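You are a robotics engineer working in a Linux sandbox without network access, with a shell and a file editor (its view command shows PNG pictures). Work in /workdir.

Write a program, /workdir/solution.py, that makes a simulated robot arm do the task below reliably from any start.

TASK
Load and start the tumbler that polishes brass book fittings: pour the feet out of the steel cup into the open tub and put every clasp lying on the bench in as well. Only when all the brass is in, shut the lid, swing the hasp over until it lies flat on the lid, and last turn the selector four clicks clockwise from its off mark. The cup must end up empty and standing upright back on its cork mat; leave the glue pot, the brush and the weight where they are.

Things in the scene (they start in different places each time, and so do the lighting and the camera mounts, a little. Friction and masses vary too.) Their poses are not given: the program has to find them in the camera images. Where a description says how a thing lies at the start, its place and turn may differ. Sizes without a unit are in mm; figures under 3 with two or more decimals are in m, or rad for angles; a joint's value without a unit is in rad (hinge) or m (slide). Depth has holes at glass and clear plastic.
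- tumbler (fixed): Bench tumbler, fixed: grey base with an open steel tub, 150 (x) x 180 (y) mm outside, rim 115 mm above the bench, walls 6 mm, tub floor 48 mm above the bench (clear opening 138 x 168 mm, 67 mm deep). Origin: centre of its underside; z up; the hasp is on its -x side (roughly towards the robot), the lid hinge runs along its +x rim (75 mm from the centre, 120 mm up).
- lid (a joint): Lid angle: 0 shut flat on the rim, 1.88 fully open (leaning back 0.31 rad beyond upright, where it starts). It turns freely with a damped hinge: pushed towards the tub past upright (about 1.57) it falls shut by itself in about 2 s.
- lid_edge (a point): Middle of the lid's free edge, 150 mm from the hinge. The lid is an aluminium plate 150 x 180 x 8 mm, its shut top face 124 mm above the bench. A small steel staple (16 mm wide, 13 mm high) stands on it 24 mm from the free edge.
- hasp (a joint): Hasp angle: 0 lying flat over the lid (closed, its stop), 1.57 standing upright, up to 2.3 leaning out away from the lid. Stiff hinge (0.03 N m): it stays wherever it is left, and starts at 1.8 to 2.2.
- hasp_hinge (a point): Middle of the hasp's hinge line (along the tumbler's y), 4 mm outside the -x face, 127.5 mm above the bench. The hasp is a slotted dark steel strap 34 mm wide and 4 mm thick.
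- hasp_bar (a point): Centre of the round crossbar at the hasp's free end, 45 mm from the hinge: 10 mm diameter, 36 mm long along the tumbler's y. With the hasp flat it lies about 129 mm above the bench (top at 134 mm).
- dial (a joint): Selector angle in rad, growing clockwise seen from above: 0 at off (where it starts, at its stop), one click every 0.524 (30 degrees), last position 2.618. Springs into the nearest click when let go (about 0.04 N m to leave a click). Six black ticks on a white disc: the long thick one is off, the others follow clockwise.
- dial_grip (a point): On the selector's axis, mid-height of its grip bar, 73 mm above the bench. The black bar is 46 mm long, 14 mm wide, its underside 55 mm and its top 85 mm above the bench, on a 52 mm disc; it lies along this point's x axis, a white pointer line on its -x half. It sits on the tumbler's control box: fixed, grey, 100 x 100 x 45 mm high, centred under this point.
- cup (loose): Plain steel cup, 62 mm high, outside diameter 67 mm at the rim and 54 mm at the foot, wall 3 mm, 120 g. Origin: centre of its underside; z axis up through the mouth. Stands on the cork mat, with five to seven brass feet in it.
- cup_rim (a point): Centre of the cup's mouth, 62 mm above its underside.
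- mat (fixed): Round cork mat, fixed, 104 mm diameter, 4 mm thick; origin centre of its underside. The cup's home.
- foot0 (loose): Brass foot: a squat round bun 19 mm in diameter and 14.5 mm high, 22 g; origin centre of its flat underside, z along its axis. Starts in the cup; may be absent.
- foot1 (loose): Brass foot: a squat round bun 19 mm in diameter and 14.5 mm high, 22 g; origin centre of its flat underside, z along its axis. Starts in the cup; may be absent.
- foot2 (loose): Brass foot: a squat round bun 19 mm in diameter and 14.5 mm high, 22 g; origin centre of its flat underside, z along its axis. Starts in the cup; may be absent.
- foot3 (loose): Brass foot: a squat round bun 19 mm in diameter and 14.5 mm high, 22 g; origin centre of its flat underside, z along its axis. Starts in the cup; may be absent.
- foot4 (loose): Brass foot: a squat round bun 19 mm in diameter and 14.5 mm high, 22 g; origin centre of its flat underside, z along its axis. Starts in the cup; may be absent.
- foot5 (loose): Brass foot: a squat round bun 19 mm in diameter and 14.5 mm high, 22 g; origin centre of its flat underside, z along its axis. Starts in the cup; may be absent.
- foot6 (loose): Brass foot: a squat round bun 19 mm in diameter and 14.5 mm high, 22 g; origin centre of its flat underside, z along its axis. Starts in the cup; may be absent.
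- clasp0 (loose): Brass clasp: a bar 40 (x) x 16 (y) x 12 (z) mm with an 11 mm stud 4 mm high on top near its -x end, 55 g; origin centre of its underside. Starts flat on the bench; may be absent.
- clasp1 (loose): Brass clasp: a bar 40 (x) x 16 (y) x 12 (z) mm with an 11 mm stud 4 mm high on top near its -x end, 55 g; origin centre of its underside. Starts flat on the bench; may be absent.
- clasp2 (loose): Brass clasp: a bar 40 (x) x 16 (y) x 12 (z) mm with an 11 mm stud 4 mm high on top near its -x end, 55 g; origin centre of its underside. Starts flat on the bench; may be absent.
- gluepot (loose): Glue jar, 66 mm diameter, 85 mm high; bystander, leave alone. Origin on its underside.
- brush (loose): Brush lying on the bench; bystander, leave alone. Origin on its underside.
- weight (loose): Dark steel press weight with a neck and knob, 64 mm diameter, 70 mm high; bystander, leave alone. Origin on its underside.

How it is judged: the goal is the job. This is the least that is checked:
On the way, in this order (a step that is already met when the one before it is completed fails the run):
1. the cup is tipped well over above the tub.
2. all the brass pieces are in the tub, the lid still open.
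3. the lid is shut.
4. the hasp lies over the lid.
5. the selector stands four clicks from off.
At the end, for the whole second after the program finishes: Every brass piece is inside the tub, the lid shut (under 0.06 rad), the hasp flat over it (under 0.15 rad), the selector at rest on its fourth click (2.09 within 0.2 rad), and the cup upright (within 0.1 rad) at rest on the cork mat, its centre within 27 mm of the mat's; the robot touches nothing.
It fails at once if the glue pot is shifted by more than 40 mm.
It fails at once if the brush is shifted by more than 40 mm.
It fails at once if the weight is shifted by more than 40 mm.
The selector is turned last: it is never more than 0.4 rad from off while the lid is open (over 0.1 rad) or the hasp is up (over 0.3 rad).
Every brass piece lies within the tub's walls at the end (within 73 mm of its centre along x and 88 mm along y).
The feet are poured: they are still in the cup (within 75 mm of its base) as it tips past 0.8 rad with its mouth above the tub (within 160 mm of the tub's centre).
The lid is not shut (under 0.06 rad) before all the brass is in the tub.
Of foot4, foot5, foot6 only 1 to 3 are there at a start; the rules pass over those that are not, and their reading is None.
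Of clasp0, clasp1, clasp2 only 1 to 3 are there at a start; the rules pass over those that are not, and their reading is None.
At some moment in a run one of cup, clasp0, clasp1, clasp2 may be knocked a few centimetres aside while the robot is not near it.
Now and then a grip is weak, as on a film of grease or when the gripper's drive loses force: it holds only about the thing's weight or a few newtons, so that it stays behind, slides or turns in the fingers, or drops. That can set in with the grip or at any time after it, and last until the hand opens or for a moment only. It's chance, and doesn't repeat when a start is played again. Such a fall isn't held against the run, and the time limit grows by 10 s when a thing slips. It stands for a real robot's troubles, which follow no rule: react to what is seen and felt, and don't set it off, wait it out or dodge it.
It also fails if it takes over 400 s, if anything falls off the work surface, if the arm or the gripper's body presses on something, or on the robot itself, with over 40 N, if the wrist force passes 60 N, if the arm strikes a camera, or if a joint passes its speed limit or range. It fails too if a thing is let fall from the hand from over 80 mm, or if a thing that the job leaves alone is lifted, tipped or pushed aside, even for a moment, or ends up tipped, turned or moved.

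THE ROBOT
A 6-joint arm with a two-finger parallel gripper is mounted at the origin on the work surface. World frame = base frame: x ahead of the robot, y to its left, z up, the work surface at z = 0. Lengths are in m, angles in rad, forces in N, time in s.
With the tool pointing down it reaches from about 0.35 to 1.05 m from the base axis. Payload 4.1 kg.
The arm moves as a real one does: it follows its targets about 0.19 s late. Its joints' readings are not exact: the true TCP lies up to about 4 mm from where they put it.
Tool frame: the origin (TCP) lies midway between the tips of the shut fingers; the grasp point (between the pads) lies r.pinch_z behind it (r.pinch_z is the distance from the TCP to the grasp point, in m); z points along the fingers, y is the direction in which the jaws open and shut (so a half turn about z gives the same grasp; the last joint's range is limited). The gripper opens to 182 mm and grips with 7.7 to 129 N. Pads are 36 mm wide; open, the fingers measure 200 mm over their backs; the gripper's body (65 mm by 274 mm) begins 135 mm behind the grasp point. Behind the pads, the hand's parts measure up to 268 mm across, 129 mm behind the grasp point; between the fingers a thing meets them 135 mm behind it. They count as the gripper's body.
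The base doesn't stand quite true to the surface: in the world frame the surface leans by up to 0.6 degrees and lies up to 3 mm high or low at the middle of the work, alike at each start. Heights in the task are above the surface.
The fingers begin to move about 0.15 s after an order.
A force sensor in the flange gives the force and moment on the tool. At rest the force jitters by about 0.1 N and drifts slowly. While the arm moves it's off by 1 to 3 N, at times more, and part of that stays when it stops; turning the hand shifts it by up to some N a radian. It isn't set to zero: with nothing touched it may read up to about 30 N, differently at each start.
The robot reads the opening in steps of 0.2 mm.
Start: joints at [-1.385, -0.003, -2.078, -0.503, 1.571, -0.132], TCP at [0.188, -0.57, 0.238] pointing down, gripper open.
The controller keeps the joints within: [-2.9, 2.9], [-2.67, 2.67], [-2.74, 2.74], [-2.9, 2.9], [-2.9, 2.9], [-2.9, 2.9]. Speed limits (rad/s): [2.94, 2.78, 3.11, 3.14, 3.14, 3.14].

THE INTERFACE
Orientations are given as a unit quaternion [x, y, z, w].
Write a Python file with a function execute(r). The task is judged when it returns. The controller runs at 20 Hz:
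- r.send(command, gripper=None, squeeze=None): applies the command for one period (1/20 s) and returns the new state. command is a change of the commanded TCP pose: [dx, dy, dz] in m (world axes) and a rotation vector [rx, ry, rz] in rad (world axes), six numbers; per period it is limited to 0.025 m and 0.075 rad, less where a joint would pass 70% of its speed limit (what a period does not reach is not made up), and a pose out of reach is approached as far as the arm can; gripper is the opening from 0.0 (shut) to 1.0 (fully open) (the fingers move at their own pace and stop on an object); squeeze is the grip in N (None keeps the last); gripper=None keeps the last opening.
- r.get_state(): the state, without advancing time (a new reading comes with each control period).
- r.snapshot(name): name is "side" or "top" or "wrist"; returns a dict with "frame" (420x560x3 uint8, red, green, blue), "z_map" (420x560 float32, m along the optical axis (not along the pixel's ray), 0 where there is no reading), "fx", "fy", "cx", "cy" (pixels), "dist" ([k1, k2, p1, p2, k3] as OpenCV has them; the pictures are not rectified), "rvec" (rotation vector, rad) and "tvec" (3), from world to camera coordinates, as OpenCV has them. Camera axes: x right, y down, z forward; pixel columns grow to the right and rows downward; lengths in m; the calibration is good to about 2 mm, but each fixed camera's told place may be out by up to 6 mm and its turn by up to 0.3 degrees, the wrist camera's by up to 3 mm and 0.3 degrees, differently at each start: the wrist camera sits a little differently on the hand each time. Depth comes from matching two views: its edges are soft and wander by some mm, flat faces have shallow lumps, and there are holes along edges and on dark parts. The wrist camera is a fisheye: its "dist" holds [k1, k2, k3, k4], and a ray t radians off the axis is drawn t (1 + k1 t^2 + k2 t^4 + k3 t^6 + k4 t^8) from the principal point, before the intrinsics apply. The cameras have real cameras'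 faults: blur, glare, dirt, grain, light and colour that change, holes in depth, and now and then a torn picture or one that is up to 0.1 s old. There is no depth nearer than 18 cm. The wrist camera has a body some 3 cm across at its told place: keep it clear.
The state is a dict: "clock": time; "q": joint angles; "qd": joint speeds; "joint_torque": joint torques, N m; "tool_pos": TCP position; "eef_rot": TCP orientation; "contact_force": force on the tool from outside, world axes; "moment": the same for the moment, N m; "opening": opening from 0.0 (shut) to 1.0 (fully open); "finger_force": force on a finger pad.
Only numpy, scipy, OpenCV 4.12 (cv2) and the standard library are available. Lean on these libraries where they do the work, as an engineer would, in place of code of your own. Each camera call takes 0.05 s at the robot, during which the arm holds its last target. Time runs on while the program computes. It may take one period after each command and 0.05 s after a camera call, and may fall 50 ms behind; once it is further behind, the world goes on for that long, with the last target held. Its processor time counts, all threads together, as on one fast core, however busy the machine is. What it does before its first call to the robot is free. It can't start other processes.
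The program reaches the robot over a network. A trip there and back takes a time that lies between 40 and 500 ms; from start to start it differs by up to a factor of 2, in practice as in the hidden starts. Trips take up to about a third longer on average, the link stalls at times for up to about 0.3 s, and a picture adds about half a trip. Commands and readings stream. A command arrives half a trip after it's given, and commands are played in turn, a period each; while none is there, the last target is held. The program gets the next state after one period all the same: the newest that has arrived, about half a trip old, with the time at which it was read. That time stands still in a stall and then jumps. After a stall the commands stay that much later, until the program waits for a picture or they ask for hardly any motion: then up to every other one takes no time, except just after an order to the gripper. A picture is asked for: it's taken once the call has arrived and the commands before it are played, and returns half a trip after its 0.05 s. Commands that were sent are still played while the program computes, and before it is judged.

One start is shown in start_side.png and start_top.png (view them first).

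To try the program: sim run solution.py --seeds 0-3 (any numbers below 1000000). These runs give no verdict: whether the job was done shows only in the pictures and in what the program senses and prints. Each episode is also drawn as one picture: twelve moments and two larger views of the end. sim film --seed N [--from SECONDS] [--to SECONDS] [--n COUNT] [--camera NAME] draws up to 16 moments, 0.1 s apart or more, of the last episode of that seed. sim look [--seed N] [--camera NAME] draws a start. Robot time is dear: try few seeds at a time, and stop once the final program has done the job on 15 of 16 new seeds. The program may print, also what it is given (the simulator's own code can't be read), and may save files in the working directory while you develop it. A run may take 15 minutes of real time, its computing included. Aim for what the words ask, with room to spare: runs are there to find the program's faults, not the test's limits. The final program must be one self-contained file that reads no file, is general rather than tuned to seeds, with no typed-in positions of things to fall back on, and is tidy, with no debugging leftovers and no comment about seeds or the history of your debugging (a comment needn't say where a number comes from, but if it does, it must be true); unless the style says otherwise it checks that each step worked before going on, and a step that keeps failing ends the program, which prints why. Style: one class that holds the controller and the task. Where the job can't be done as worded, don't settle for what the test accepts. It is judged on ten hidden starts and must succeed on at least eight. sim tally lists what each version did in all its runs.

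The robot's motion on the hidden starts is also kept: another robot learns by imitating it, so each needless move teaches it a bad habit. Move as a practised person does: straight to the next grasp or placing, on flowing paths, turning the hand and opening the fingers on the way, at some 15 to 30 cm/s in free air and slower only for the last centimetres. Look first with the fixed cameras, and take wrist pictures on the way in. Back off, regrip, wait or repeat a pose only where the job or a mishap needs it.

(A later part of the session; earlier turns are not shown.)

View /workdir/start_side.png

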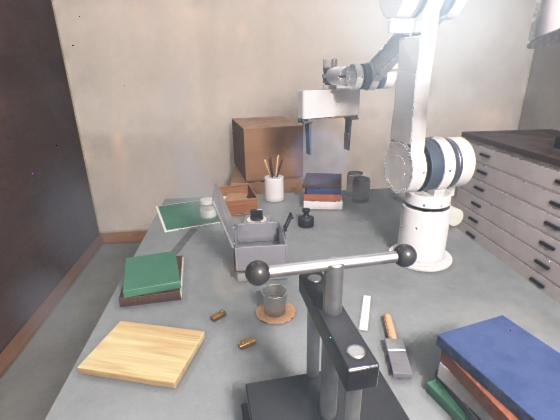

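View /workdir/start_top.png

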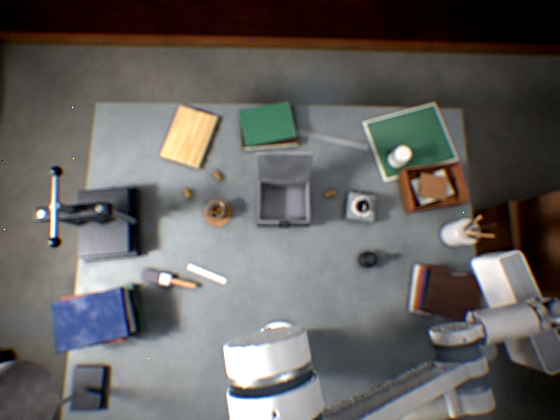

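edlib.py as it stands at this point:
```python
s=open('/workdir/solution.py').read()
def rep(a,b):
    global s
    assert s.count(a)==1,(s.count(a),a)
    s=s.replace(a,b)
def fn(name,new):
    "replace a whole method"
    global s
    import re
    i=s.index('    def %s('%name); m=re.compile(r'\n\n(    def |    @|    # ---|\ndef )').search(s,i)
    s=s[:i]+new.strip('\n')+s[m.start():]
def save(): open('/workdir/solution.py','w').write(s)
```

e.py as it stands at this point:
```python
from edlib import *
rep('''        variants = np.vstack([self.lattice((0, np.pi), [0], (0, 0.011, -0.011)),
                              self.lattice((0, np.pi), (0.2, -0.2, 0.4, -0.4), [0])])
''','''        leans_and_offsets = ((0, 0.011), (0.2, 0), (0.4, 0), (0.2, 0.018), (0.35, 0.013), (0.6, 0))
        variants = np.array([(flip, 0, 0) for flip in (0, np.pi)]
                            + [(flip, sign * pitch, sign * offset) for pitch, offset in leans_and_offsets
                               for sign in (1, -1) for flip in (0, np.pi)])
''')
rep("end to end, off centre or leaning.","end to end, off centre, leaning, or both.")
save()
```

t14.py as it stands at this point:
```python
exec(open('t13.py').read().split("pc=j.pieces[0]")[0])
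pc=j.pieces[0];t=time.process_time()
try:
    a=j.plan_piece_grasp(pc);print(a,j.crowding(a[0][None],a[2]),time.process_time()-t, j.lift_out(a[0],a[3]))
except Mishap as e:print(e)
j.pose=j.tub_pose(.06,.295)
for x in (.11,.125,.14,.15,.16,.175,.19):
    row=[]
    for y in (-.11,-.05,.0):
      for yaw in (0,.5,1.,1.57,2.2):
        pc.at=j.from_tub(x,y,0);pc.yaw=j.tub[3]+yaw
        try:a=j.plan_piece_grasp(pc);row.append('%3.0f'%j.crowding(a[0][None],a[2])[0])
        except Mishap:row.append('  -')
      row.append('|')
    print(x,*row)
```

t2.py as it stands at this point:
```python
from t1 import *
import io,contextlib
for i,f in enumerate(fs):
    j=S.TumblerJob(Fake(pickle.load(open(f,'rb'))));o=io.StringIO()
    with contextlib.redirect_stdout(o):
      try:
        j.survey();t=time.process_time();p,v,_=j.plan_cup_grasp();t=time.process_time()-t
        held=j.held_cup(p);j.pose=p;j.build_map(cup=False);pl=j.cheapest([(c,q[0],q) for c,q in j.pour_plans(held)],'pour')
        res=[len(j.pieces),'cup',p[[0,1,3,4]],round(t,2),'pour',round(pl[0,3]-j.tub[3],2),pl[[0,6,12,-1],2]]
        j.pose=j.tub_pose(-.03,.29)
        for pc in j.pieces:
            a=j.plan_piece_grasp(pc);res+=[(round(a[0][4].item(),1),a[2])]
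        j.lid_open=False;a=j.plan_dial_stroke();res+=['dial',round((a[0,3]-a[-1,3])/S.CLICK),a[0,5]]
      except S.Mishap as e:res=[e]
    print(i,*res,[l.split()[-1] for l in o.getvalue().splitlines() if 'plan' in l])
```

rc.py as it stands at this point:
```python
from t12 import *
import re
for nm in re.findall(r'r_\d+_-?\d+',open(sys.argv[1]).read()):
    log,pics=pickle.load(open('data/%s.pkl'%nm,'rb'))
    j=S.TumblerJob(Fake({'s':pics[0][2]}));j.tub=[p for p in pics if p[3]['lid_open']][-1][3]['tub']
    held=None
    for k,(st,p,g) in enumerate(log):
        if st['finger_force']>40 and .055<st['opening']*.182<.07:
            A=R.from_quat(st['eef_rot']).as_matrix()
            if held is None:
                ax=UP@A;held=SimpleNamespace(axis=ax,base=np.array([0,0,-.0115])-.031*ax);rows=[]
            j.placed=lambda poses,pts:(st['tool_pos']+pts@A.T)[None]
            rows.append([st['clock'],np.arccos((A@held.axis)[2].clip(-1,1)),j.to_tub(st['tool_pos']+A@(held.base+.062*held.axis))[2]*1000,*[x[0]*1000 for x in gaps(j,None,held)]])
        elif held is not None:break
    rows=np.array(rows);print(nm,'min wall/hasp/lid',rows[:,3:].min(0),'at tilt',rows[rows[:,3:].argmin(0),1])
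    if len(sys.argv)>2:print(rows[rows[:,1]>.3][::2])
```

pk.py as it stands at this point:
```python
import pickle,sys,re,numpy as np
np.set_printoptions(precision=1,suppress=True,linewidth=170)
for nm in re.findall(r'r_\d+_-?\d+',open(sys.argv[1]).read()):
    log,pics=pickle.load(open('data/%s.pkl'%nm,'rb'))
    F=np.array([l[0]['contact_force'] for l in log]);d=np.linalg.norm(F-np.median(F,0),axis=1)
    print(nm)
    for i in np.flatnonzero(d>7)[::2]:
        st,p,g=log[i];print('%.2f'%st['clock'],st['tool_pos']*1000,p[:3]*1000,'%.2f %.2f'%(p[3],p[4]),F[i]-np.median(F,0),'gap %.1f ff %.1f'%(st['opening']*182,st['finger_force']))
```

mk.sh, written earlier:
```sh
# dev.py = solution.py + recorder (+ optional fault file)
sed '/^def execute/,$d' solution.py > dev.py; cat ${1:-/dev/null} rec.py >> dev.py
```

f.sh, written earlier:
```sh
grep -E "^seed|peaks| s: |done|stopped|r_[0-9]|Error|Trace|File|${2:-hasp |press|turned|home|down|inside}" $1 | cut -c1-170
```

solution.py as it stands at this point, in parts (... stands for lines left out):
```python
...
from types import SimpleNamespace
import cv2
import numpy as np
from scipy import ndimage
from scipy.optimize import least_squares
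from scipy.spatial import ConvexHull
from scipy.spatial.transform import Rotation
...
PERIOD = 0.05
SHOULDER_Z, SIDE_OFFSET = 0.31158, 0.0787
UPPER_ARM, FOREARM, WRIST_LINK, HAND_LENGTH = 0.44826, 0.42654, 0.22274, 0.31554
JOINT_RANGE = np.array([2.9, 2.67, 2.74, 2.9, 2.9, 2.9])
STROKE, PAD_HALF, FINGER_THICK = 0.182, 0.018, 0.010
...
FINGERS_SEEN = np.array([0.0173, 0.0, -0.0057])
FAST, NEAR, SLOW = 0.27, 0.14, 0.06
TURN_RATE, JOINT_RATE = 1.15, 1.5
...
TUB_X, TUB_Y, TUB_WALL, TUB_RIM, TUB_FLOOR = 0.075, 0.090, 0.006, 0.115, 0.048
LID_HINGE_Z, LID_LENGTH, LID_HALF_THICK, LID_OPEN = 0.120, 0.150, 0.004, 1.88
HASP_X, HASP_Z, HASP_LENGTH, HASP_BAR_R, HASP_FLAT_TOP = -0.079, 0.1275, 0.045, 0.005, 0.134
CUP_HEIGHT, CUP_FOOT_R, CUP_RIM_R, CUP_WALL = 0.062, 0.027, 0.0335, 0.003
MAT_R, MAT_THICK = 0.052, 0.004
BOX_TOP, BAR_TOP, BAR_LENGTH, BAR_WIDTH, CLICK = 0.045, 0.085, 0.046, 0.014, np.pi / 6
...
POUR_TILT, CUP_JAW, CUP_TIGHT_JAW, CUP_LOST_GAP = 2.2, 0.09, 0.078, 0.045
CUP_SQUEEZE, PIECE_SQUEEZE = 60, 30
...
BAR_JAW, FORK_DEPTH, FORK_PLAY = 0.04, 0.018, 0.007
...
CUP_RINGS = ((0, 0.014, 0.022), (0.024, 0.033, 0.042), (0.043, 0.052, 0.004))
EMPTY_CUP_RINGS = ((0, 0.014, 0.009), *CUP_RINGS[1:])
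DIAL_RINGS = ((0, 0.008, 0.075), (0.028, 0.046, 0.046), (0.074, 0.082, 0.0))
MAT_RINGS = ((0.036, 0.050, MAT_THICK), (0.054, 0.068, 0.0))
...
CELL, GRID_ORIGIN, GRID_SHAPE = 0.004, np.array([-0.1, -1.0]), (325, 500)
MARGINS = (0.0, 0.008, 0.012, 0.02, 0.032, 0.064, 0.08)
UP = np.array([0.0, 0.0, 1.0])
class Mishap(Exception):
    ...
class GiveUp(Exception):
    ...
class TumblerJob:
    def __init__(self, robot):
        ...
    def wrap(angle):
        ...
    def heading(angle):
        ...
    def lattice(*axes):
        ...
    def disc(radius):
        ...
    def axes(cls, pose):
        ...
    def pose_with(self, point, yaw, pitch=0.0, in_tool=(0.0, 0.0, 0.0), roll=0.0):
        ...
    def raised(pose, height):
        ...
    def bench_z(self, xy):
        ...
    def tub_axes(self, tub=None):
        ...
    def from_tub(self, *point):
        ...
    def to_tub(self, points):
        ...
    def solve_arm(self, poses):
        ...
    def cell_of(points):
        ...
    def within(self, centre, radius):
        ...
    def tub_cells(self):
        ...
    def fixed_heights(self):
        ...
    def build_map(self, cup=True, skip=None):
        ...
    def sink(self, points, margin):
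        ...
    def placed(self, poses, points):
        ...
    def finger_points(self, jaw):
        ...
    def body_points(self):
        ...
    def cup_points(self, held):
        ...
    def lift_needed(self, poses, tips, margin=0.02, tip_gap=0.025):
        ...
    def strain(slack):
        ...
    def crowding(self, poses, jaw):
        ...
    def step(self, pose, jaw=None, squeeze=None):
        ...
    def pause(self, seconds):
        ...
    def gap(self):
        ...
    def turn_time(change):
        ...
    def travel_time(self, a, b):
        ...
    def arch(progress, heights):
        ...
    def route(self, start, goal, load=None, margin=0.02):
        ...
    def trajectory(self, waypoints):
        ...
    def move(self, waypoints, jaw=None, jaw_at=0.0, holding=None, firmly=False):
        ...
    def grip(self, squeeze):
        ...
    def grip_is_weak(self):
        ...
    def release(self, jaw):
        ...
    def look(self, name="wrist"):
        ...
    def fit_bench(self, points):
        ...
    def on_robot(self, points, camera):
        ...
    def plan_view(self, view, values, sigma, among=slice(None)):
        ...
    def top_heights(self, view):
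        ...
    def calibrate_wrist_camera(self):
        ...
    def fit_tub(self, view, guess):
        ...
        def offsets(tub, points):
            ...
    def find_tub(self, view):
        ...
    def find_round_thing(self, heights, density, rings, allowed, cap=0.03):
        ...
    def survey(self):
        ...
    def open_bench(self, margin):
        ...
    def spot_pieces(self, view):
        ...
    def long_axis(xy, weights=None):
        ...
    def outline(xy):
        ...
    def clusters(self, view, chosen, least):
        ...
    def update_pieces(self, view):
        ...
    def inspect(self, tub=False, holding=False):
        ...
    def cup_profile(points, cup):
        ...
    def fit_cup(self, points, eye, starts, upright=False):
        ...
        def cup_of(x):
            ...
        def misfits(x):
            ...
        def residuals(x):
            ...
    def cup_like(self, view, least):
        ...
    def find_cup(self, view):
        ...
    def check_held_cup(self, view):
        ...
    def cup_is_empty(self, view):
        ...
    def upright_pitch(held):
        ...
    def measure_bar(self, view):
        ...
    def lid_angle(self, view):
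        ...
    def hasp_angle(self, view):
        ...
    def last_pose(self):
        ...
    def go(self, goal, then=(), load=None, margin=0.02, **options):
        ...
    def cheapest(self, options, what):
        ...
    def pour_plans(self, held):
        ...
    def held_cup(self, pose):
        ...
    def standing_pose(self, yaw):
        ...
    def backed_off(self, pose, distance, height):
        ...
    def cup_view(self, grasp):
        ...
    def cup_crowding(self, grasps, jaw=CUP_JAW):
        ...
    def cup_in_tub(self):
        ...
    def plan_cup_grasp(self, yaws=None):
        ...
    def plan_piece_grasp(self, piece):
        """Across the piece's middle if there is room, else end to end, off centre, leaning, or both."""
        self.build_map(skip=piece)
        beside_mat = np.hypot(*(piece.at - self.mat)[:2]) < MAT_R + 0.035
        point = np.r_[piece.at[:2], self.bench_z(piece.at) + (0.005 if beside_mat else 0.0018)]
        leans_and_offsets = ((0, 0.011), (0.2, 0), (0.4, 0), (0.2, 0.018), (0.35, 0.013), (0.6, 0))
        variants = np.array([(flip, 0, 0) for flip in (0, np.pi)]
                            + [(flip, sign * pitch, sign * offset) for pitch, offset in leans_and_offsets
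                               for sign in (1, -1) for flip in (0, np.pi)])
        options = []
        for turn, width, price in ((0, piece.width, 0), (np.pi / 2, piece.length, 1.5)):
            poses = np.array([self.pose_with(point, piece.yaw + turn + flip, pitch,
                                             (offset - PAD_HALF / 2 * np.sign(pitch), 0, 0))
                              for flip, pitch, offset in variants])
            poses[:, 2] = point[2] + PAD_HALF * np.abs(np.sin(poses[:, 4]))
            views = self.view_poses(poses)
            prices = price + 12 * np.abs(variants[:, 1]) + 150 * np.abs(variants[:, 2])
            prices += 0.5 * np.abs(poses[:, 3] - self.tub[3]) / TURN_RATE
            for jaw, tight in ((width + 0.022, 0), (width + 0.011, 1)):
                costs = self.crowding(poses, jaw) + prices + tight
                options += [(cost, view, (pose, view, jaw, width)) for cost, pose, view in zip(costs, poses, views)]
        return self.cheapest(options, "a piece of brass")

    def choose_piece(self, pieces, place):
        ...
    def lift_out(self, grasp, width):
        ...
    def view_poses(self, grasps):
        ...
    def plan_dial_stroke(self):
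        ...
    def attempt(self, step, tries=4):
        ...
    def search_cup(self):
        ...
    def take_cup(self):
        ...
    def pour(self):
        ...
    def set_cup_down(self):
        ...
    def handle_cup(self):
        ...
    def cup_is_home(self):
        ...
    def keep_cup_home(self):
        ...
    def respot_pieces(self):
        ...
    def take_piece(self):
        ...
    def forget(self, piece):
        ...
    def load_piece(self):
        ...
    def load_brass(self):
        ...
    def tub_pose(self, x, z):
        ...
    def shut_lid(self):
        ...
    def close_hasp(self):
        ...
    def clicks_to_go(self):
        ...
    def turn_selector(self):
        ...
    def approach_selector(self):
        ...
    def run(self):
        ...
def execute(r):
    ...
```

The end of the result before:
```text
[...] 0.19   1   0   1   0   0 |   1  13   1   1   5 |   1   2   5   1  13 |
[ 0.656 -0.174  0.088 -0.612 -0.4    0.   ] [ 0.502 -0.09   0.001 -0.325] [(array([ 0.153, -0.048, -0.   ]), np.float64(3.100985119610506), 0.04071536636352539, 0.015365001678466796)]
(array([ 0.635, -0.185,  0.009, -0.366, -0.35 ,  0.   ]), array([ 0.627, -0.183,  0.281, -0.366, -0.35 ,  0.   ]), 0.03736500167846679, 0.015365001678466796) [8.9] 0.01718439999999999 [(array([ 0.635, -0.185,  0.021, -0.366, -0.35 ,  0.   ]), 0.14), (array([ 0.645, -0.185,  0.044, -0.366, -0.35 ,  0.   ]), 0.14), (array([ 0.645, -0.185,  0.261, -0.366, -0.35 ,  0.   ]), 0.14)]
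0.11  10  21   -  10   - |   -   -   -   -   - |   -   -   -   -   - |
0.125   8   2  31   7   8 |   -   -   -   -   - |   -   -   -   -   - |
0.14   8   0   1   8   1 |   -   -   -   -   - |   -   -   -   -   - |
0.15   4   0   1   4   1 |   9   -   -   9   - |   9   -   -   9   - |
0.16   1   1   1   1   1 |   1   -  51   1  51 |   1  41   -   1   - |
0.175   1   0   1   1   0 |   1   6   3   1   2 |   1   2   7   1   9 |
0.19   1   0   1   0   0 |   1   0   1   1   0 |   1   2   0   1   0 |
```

```bash
cd /workdir && cat > e.py <<'EOF'
from edlib import *
rep('''        for turn, width, price in ((0, piece.width, 0), (np.pi / 2, piece.length, 1.5)):
''','''        for turn, price in ((0, 0), (np.pi / 2, 1.5), (0.5, 10), (-0.5, 10)):
            width = piece.width * np.cos(turn) + piece.length * abs(np.sin(turn))
''')
rep("else end to end, off centre, leaning, or both.","else end to end, off centre, leaning or askew.")
save()
EOF
python3 e.py;OMP_NUM_THREADS=1 python3 t14.py | tail -8 | cut -c1-200; OMP_NUM_THREADS=1 python3 t2.py | cut -c50-; sh mk.sh && sim run dev.py --seeds 214 > o.txt 2>&1; sh f.sh o.txt; sim tally | tail -2; python3 rc.py o.txt; python3 pk.py o.txt
```

```text
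(array([ 0.635, -0.185,  0.009, -0.366, -0.35 ,  0.   ]), array([ 0.627, -0.183,  0.281, -0.366, -0.35 ,  0.   ]), np.float64(0.03736500167846679), np.float64(0.015365001678466796)) [8.9] 0.0242564900
0.11  10  21  10  10   8 |   -   -   -   -   - |   -   -   -   -   - |
0.125   8   2   8   7   8 |   -   -   -   -   - |   -   -   -   -   - |
0.14   8   0   1   8   1 |   -   -   -   -   - |   -   -   -   -   - |
0.15   4   0   1   4   1 |   9   9   -   9   - |   9   9   -   9   - |
0.16   1   1   1   1   1 |   1   3  51   1  23 |   1   1  41   1  21 |
0.175   1   0   1   1   0 |   1   6   3   1   2 |   1   2   7   1   2 |
0.19   1   0   1   0   0 |   1   0   1   1   0 |   1   2   0   1   0 |
1.29 [0.162 0.147 0.124 0.141] (0.0, np.float64(0.038)) dial 4 0.0 []
1.29 [0.173 0.143 0.124 0.14 ] (0.0, np.float64(0.038)) dial 4 0.0 []
.29 [0.178 0.146 0.13  0.146] (0.0, np.float64(0.038)) (0.0, np.float64(0.062)) (0.0, np.float64(0.038)) dial 4 0.0 []
.29 [0.161 0.136 0.12  0.136] (0.0, np.float64(0.038)) (0.0, np.float64(0.038)) (0.0, np.float64(0.062)) dial 4 0.0 []
1.29 [0.167 0.138 0.122 0.138] (0.0, np.float64(0.038)) dial 4 -0.13 []
1.29 [0.17  0.135 0.121 0.138] (0.0, np.float64(0.051000000000000004)) dial 4 -0.26 []
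1.29 [0.178 0.144 0.129 0.146] (0.0, np.float64(0.038)) (0.0, np.float64(0.062)) dial 4 0.13 []
1.29 [0.174 0.139 0.123 0.14 ] (0.0, np.float64(0.038)) (0.0, np.float64(0.038)) dial 4 0.0 []
1.29 [0.172 0.143 0.125 0.141] (0.0, np.float64(0.038)) (0.0, np.float64(0.062)) (0.0, np.float64(0.038)) dial 4 0.0 []
1.29 [0.168 0.141 0.124 0.141] (0.0, np.float64(0.027)) (0.0, np.float64(0.062)) dial 4 0.0 []
-1.85 [0.164 0.135 0.121 0.138] (0.0, np.float64(0.038)) dial 4 0.26 []
-1.85 [0.175 0.138 0.121 0.137] (0.0, np.float64(0.062)) (0.3, np.float64(0.038)) (0.0, np.float64(0.038)) dial 4 0.26 []
-1.85 [0.167 0.142 0.127 0.143] (0.0, np.float64(0.062)) (0.0, np.float64(0.038)) (-0.2, np.float64(0.038)) dial 4 0.0 []
-1.29 [0.175 0.149 0.127 0.143] (0.0, np.float64(0.038)) (0.0, np.float64(0.062)) (0.0, np.float64(0.038)) dial 4 0.0 []
-1.29 [0.169 0.141 0.127 0.144] (0.0, np.float64(0.038)) (0.0, np.float64(0.038)) dial 4 0.0 []
1.29 [0.167 0.142 0.125 0.141] (0.0, np.float64(0.038)) (0.0, np.float64(0.038)) (0.0, np.float64(0.038)) dial 4 0.0 []
-1.29 [0.166 0.147 0.125 0.141] (0.0, np.float64(0.038)) dial 4 0.0 []
1.29 [0.163 0.139 0.124 0.14 ] (0.0, np.float64(0.038)) (0.0, np.float64(0.038)) dial 4 0.0 []
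-1.29 [0.17  0.14  0.126 0.143] (0.0, np.float64(0.038)) (0.0, np.float64(0.027)) dial 4 0.0 []
1.29 [0.169 0.143 0.123 0.14 ] (0.0, np.float64(0.038)) (0.0, np.float64(0.038)) (0.0, np.float64(0.062)) dial 4 0.0 []
1.29 [0.166 0.139 0.118 0.135] (-0.4, np.float64(0.062)) (0.0, np.float64(0.038)) dial 4 0.0 []
1.29 [0.172 0.142 0.125 0.141] (0.0, np.float64(0.038)) (0.0, np.float64(0.038)) (0.0, np.float64(0.038)) dial 4 0.0 []
1.29 [0.175 0.147 0.129 0.145] (0.0, np.float64(0.038)) (0.0, np.float64(0.038)) (0.0, np.float64(0.062)) dial 4 0.0 []
-1.29 [0.171 0.145 0.126 0.142] (0.0, np.float64(0.038)) (0.0, np.float64(0.038)) (0.0, np.float64(0.038)) dial 4 0.0 []
seed 214: ran (54.17 s, 1.4 s of it while the program computed)
  peaks (forces smoothed over 0.04 s; joint_speed as a share of its limit): {'wrist_N': 7.27, 'joint_speed': 0.47}
    done at 52.6 s: cup emptied, 1 piece(s) loaded from the bench
    r_505_-89
seed 214 drawn, picture: /workdir/pics/film_94_214.png
version 30, dev.py: 1 runs, on seeds 214; peak wrist force 7 N, highest fall 31 mm, largest shift of a thing to be left alone 0 mm
The program as it stands hasn't run.
r_505_-89 min wall/hasp/lid [12.67 10.14 12.61] at tilt [0.56 1.66 0.01]
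r_505_-89
8.18 [521.1 303.4  35.7] [520.4 303.9  34.5] -0.79 -1.05 [ 0.2 -4.   9.1] gap 63.6 ff 58.4
8.28 [521.1 303.4  35.7] [520.4 303.9  34.5] -0.79 -1.05 [-0.  -4.   9.2] gap 63.6 ff 58.4
8.38 [521.1 303.4  35.7] [520.4 303.9  34.6] -0.79 -1.05 [ 0.2 -4.2  9.1] gap 63.6 ff 58.4
8.47 [521.1 303.4  35.7] [520.4 303.9  36.8] -0.79 -1.05 [ 0.3 -4.3  9.2] gap 63.6 ff 58.4
8.57 [521.1 303.4  35.7] [520.4 303.8  43.8] -0.79 -1.05 [ 0.3 -4.1  9.3] gap 63.6 ff 58.4
8.68 [521.1 303.4  35.7] [520.3 302.   56.8] -0.79 -1.05 [-0.1 -4.3  9.2] gap 63.6 ff 58.4
8.78 [521.1 303.4  35.7] [519.9 295.7  74.6] -0.80 -1.05 [ 0.3 -4.1  9.1] gap 63.6 ff 58.4
13.76 [ 506.4 -113.4  120.5] [ 508.9 -103.5  127.8] -1.62 0.51 [-1.4  4.3 -5.5] gap 63.6 ff 59.1
14.21 [ 499.9 -110.4  125.2] [ 504.7 -100.   138.6] -1.62 0.91 [-0.9  5.  -5.6] gap 63.6 ff 59.0
14.31 [ 498.3 -109.9  126.9] [503.6 -99.2 139.6] -1.62 0.99 [-0.4  4.4 -6.1] gap 63.6 ff 59.0
14.51 [ 496.8 -108.4  131.9] [501.9 -97.7 140.8] -1.62 1.11 [-1.5  4.9 -5.2] gap 63.6 ff 59.2
14.57 [ 496.5 -107.8  133.1] [501.4 -97.2 141.2] -1.62 1.14 [-0.4  6.2 -4.4] gap 63.6 ff 59.2
14.85 [ 495.8 -104.9  137. ] [501.3 -97.2 141.2] -1.62 1.15 [ 0.7  4.6 -5.7] gap 63.4 ff 59.4
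15.97 [502.1 -97.5 142.3] [503.  -98.6 140. ] -1.62 1.03 [-3.   3.4 -6.6] gap 63.4 ff 59.4
16.22 [509.9 -92.5 143. ] [ 505.6 -100.7  137.3] -1.62 0.84 [ 1.1  4.2 -5.7] gap 63.4 ff 59.4
16.70 [511.  -97.1 133. ] [ 509.1 -104.   124.1] -1.62 0.38 [ 0.2  5.7 -4.7] gap 63.4 ff 59.5
31.43 [ 636.5 -187.    12.3] [ 636.2 -185.5   10.9] -0.36 -0.35 [-1.1 -1.1  7.4] gap 15.1 ff 30.0
31.55 [ 636.5 -187.    12.3] [ 636.2 -185.5   11.6] -0.36 -0.35 [-1.7 -1.   8. ] gap 15.1 ff 30.0
31.65 [ 636.5 -187.    12.3] [ 636.6 -185.5   15.9] -0.36 -0.35 [-1.5 -1.   8.1] gap 15.1 ff 30.0
31.74 [ 636.5 -187.    12.3] [ 638.6 -185.5   25.1] -0.36 -0.35 [-1.5 -0.8  8. ] gap 15.1 ff 30.0
31.82 [ 636.5 -187.    12.3] [ 642.  -185.5   37.7] -0.36 -0.35 [-1.4 -1.   8. ] gap 15.1 ff 30.0
49.29 [ 304.2 -286.5   66.3] [ 308.7 -287.3   68.2] -1.54 0.00 [6.7 5.1 7.7] gap 26.3 ff 3.8
49.40 [ 304.5 -286.5   66.1] [ 308.7 -287.    68.2] -1.65 0.00 [3.3 6.8 3.7] gap 26.3 ff 1.7
49.54 [ 304.3 -286.4   66. ] [ 308.7 -286.6   68.2] -1.82 0.00 [2.6 7.  1.3] gap 26.3 ff 1.1
49.65 [ 304.6 -285.9   66. ] [ 308.8 -286.4   68.2] -1.94 0.00 [ 2.7  7.8 -0.2] gap 26.3 ff 1.4
49.75 [ 305.1 -285.4   66.3] [ 308.9 -286.1   68.2] -2.05 0.00 [ 5.7  8.5 -2.2] gap 26.3 ff 1.9
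49.85 [ 305.2 -285.7   66.9] [ 309.1 -285.9   68.2] -2.17 0.00 [ 4.3  8.  -0.8] gap 26.3 ff 1.4
50.01 [ 305.4 -285.9   67.2] [ 309.3 -285.6   68.2] -2.34 0.00 [3.9 6.8 0.6] gap 26.3 ff 0.9
50.11 [ 305.5 -285.7   67.2] [ 309.5 -285.4   68.2] -2.46 0.00 [4.8 6.4 1. ] gap 26.3 ff 0.9
50.21 [ 306.1 -285.3   67.1] [ 309.7 -285.3   68.2] -2.57 0.00 [6.9 8.3 1.6] gap 26.3 ff 1.5
50.29 [ 306.1 -285.3   66.9] [ 310.  -285.2   68.2] -2.69 0.00 [5.8 6.8 2.8] gap 26.3 ff 1.2
50.40 [ 305.8 -285.    66.1] [ 310.2 -285.    68.2] -2.80 0.00 [6.2 5.9 2.4] gap 26.3 ff 1.4
50.49 [ 305.9 -285.1   65.6] [ 310.5 -285.    68.2] -2.92 0.00 [5.  6.6 0.4] gap 26.3 ff 0.0
50.58 [ 306.8 -286.3   66. ] [ 310.7 -284.9   68.2] -3.03 0.00 [5.4 7.7 0.5] gap 26.3 ff 0.0
50.70 [ 307.8 -287.1   67.1] [ 311.  -284.9   68.2] -3.14 0.00 [ 5.8  6.1 -0.5] gap 26.3 ff 0.0
50.80 [ 308.2 -286.9   67.2] [ 311.2 -284.9   68.2] -3.23 0.00 [ 8.3  4.4 -0.6] gap 26.3 ff 1.4
50.88 [ 308.5 -286.8   67.2] [ 311.3 -284.9   68.2] -3.28 0.00 [ 7.3  4.7 -0.7] gap 26.3 ff 1.1
50.98 [ 308.6 -286.6   67.1] [ 311.3 -284.9   68.2] -3.30 0.00 [ 7.6  4.7 -0.2] gap 26.3 ff 0.6
51.11 [ 308.1 -286.3   66.7] [ 311.3 -284.9   68.4] -3.30 0.00 [7.5 5.5 1.1] gap 26.3 ff 0.1
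51.19 [ 307.8 -286.    66.5] [ 311.3 -284.9   70.5] -3.30 0.00 [7.2 5.8 0.2] gap 26.3 ff 0.0
51.29 [ 307.9 -285.8   66.5] [ 311.3 -284.9   77.5] -3.30 0.00 [8.2 5.  0.1] gap 26.3 ff 0.0
51.40 [ 309.3 -285.5   67.3] [ 312.2 -285.6   89.6] -3.30 0.00 [ 7.   5.4 -1.3] gap 29.3 ff 0.0
51.48 [ 310.4 -286.1   69.1] [ 317.2 -289.4  104.6] -3.30 0.00 [ 7.2  4.7 -0. ] gap 38.0 ff 0.0
51.61 [ 309.4 -283.1   73.4] [ 327.4 -297.   120. ] -3.30 0.00 [ 8.9  5.1 -0.7] gap 40.0 ff 0.0
51.71 [ 308.4 -280.9   81.1] [ 337.4 -304.5  131.7] -3.30 0.00 [ 7.6  6.1 -1.8] gap 40.0 ff 0.0
51.77 [ 309.7 -283.    88.7] [ 342.2 -308.1  136.9] -3.30 0.00 [ 6.9  6.5 -1.3] gap 40.0 ff 0.0
51.91 [ 317.8 -294.7  110.3] [ 343.  -308.7  137.8] -3.30 0.00 [7.2 5.3 0.4] gap 40.0 ff 0.0
51.99 [ 325.3 -302.1  121.8] [ 343.  -308.7  137.8] -3.30 0.00 [7.5 4.8 0.1] gap 40.0 ff 0.0
```

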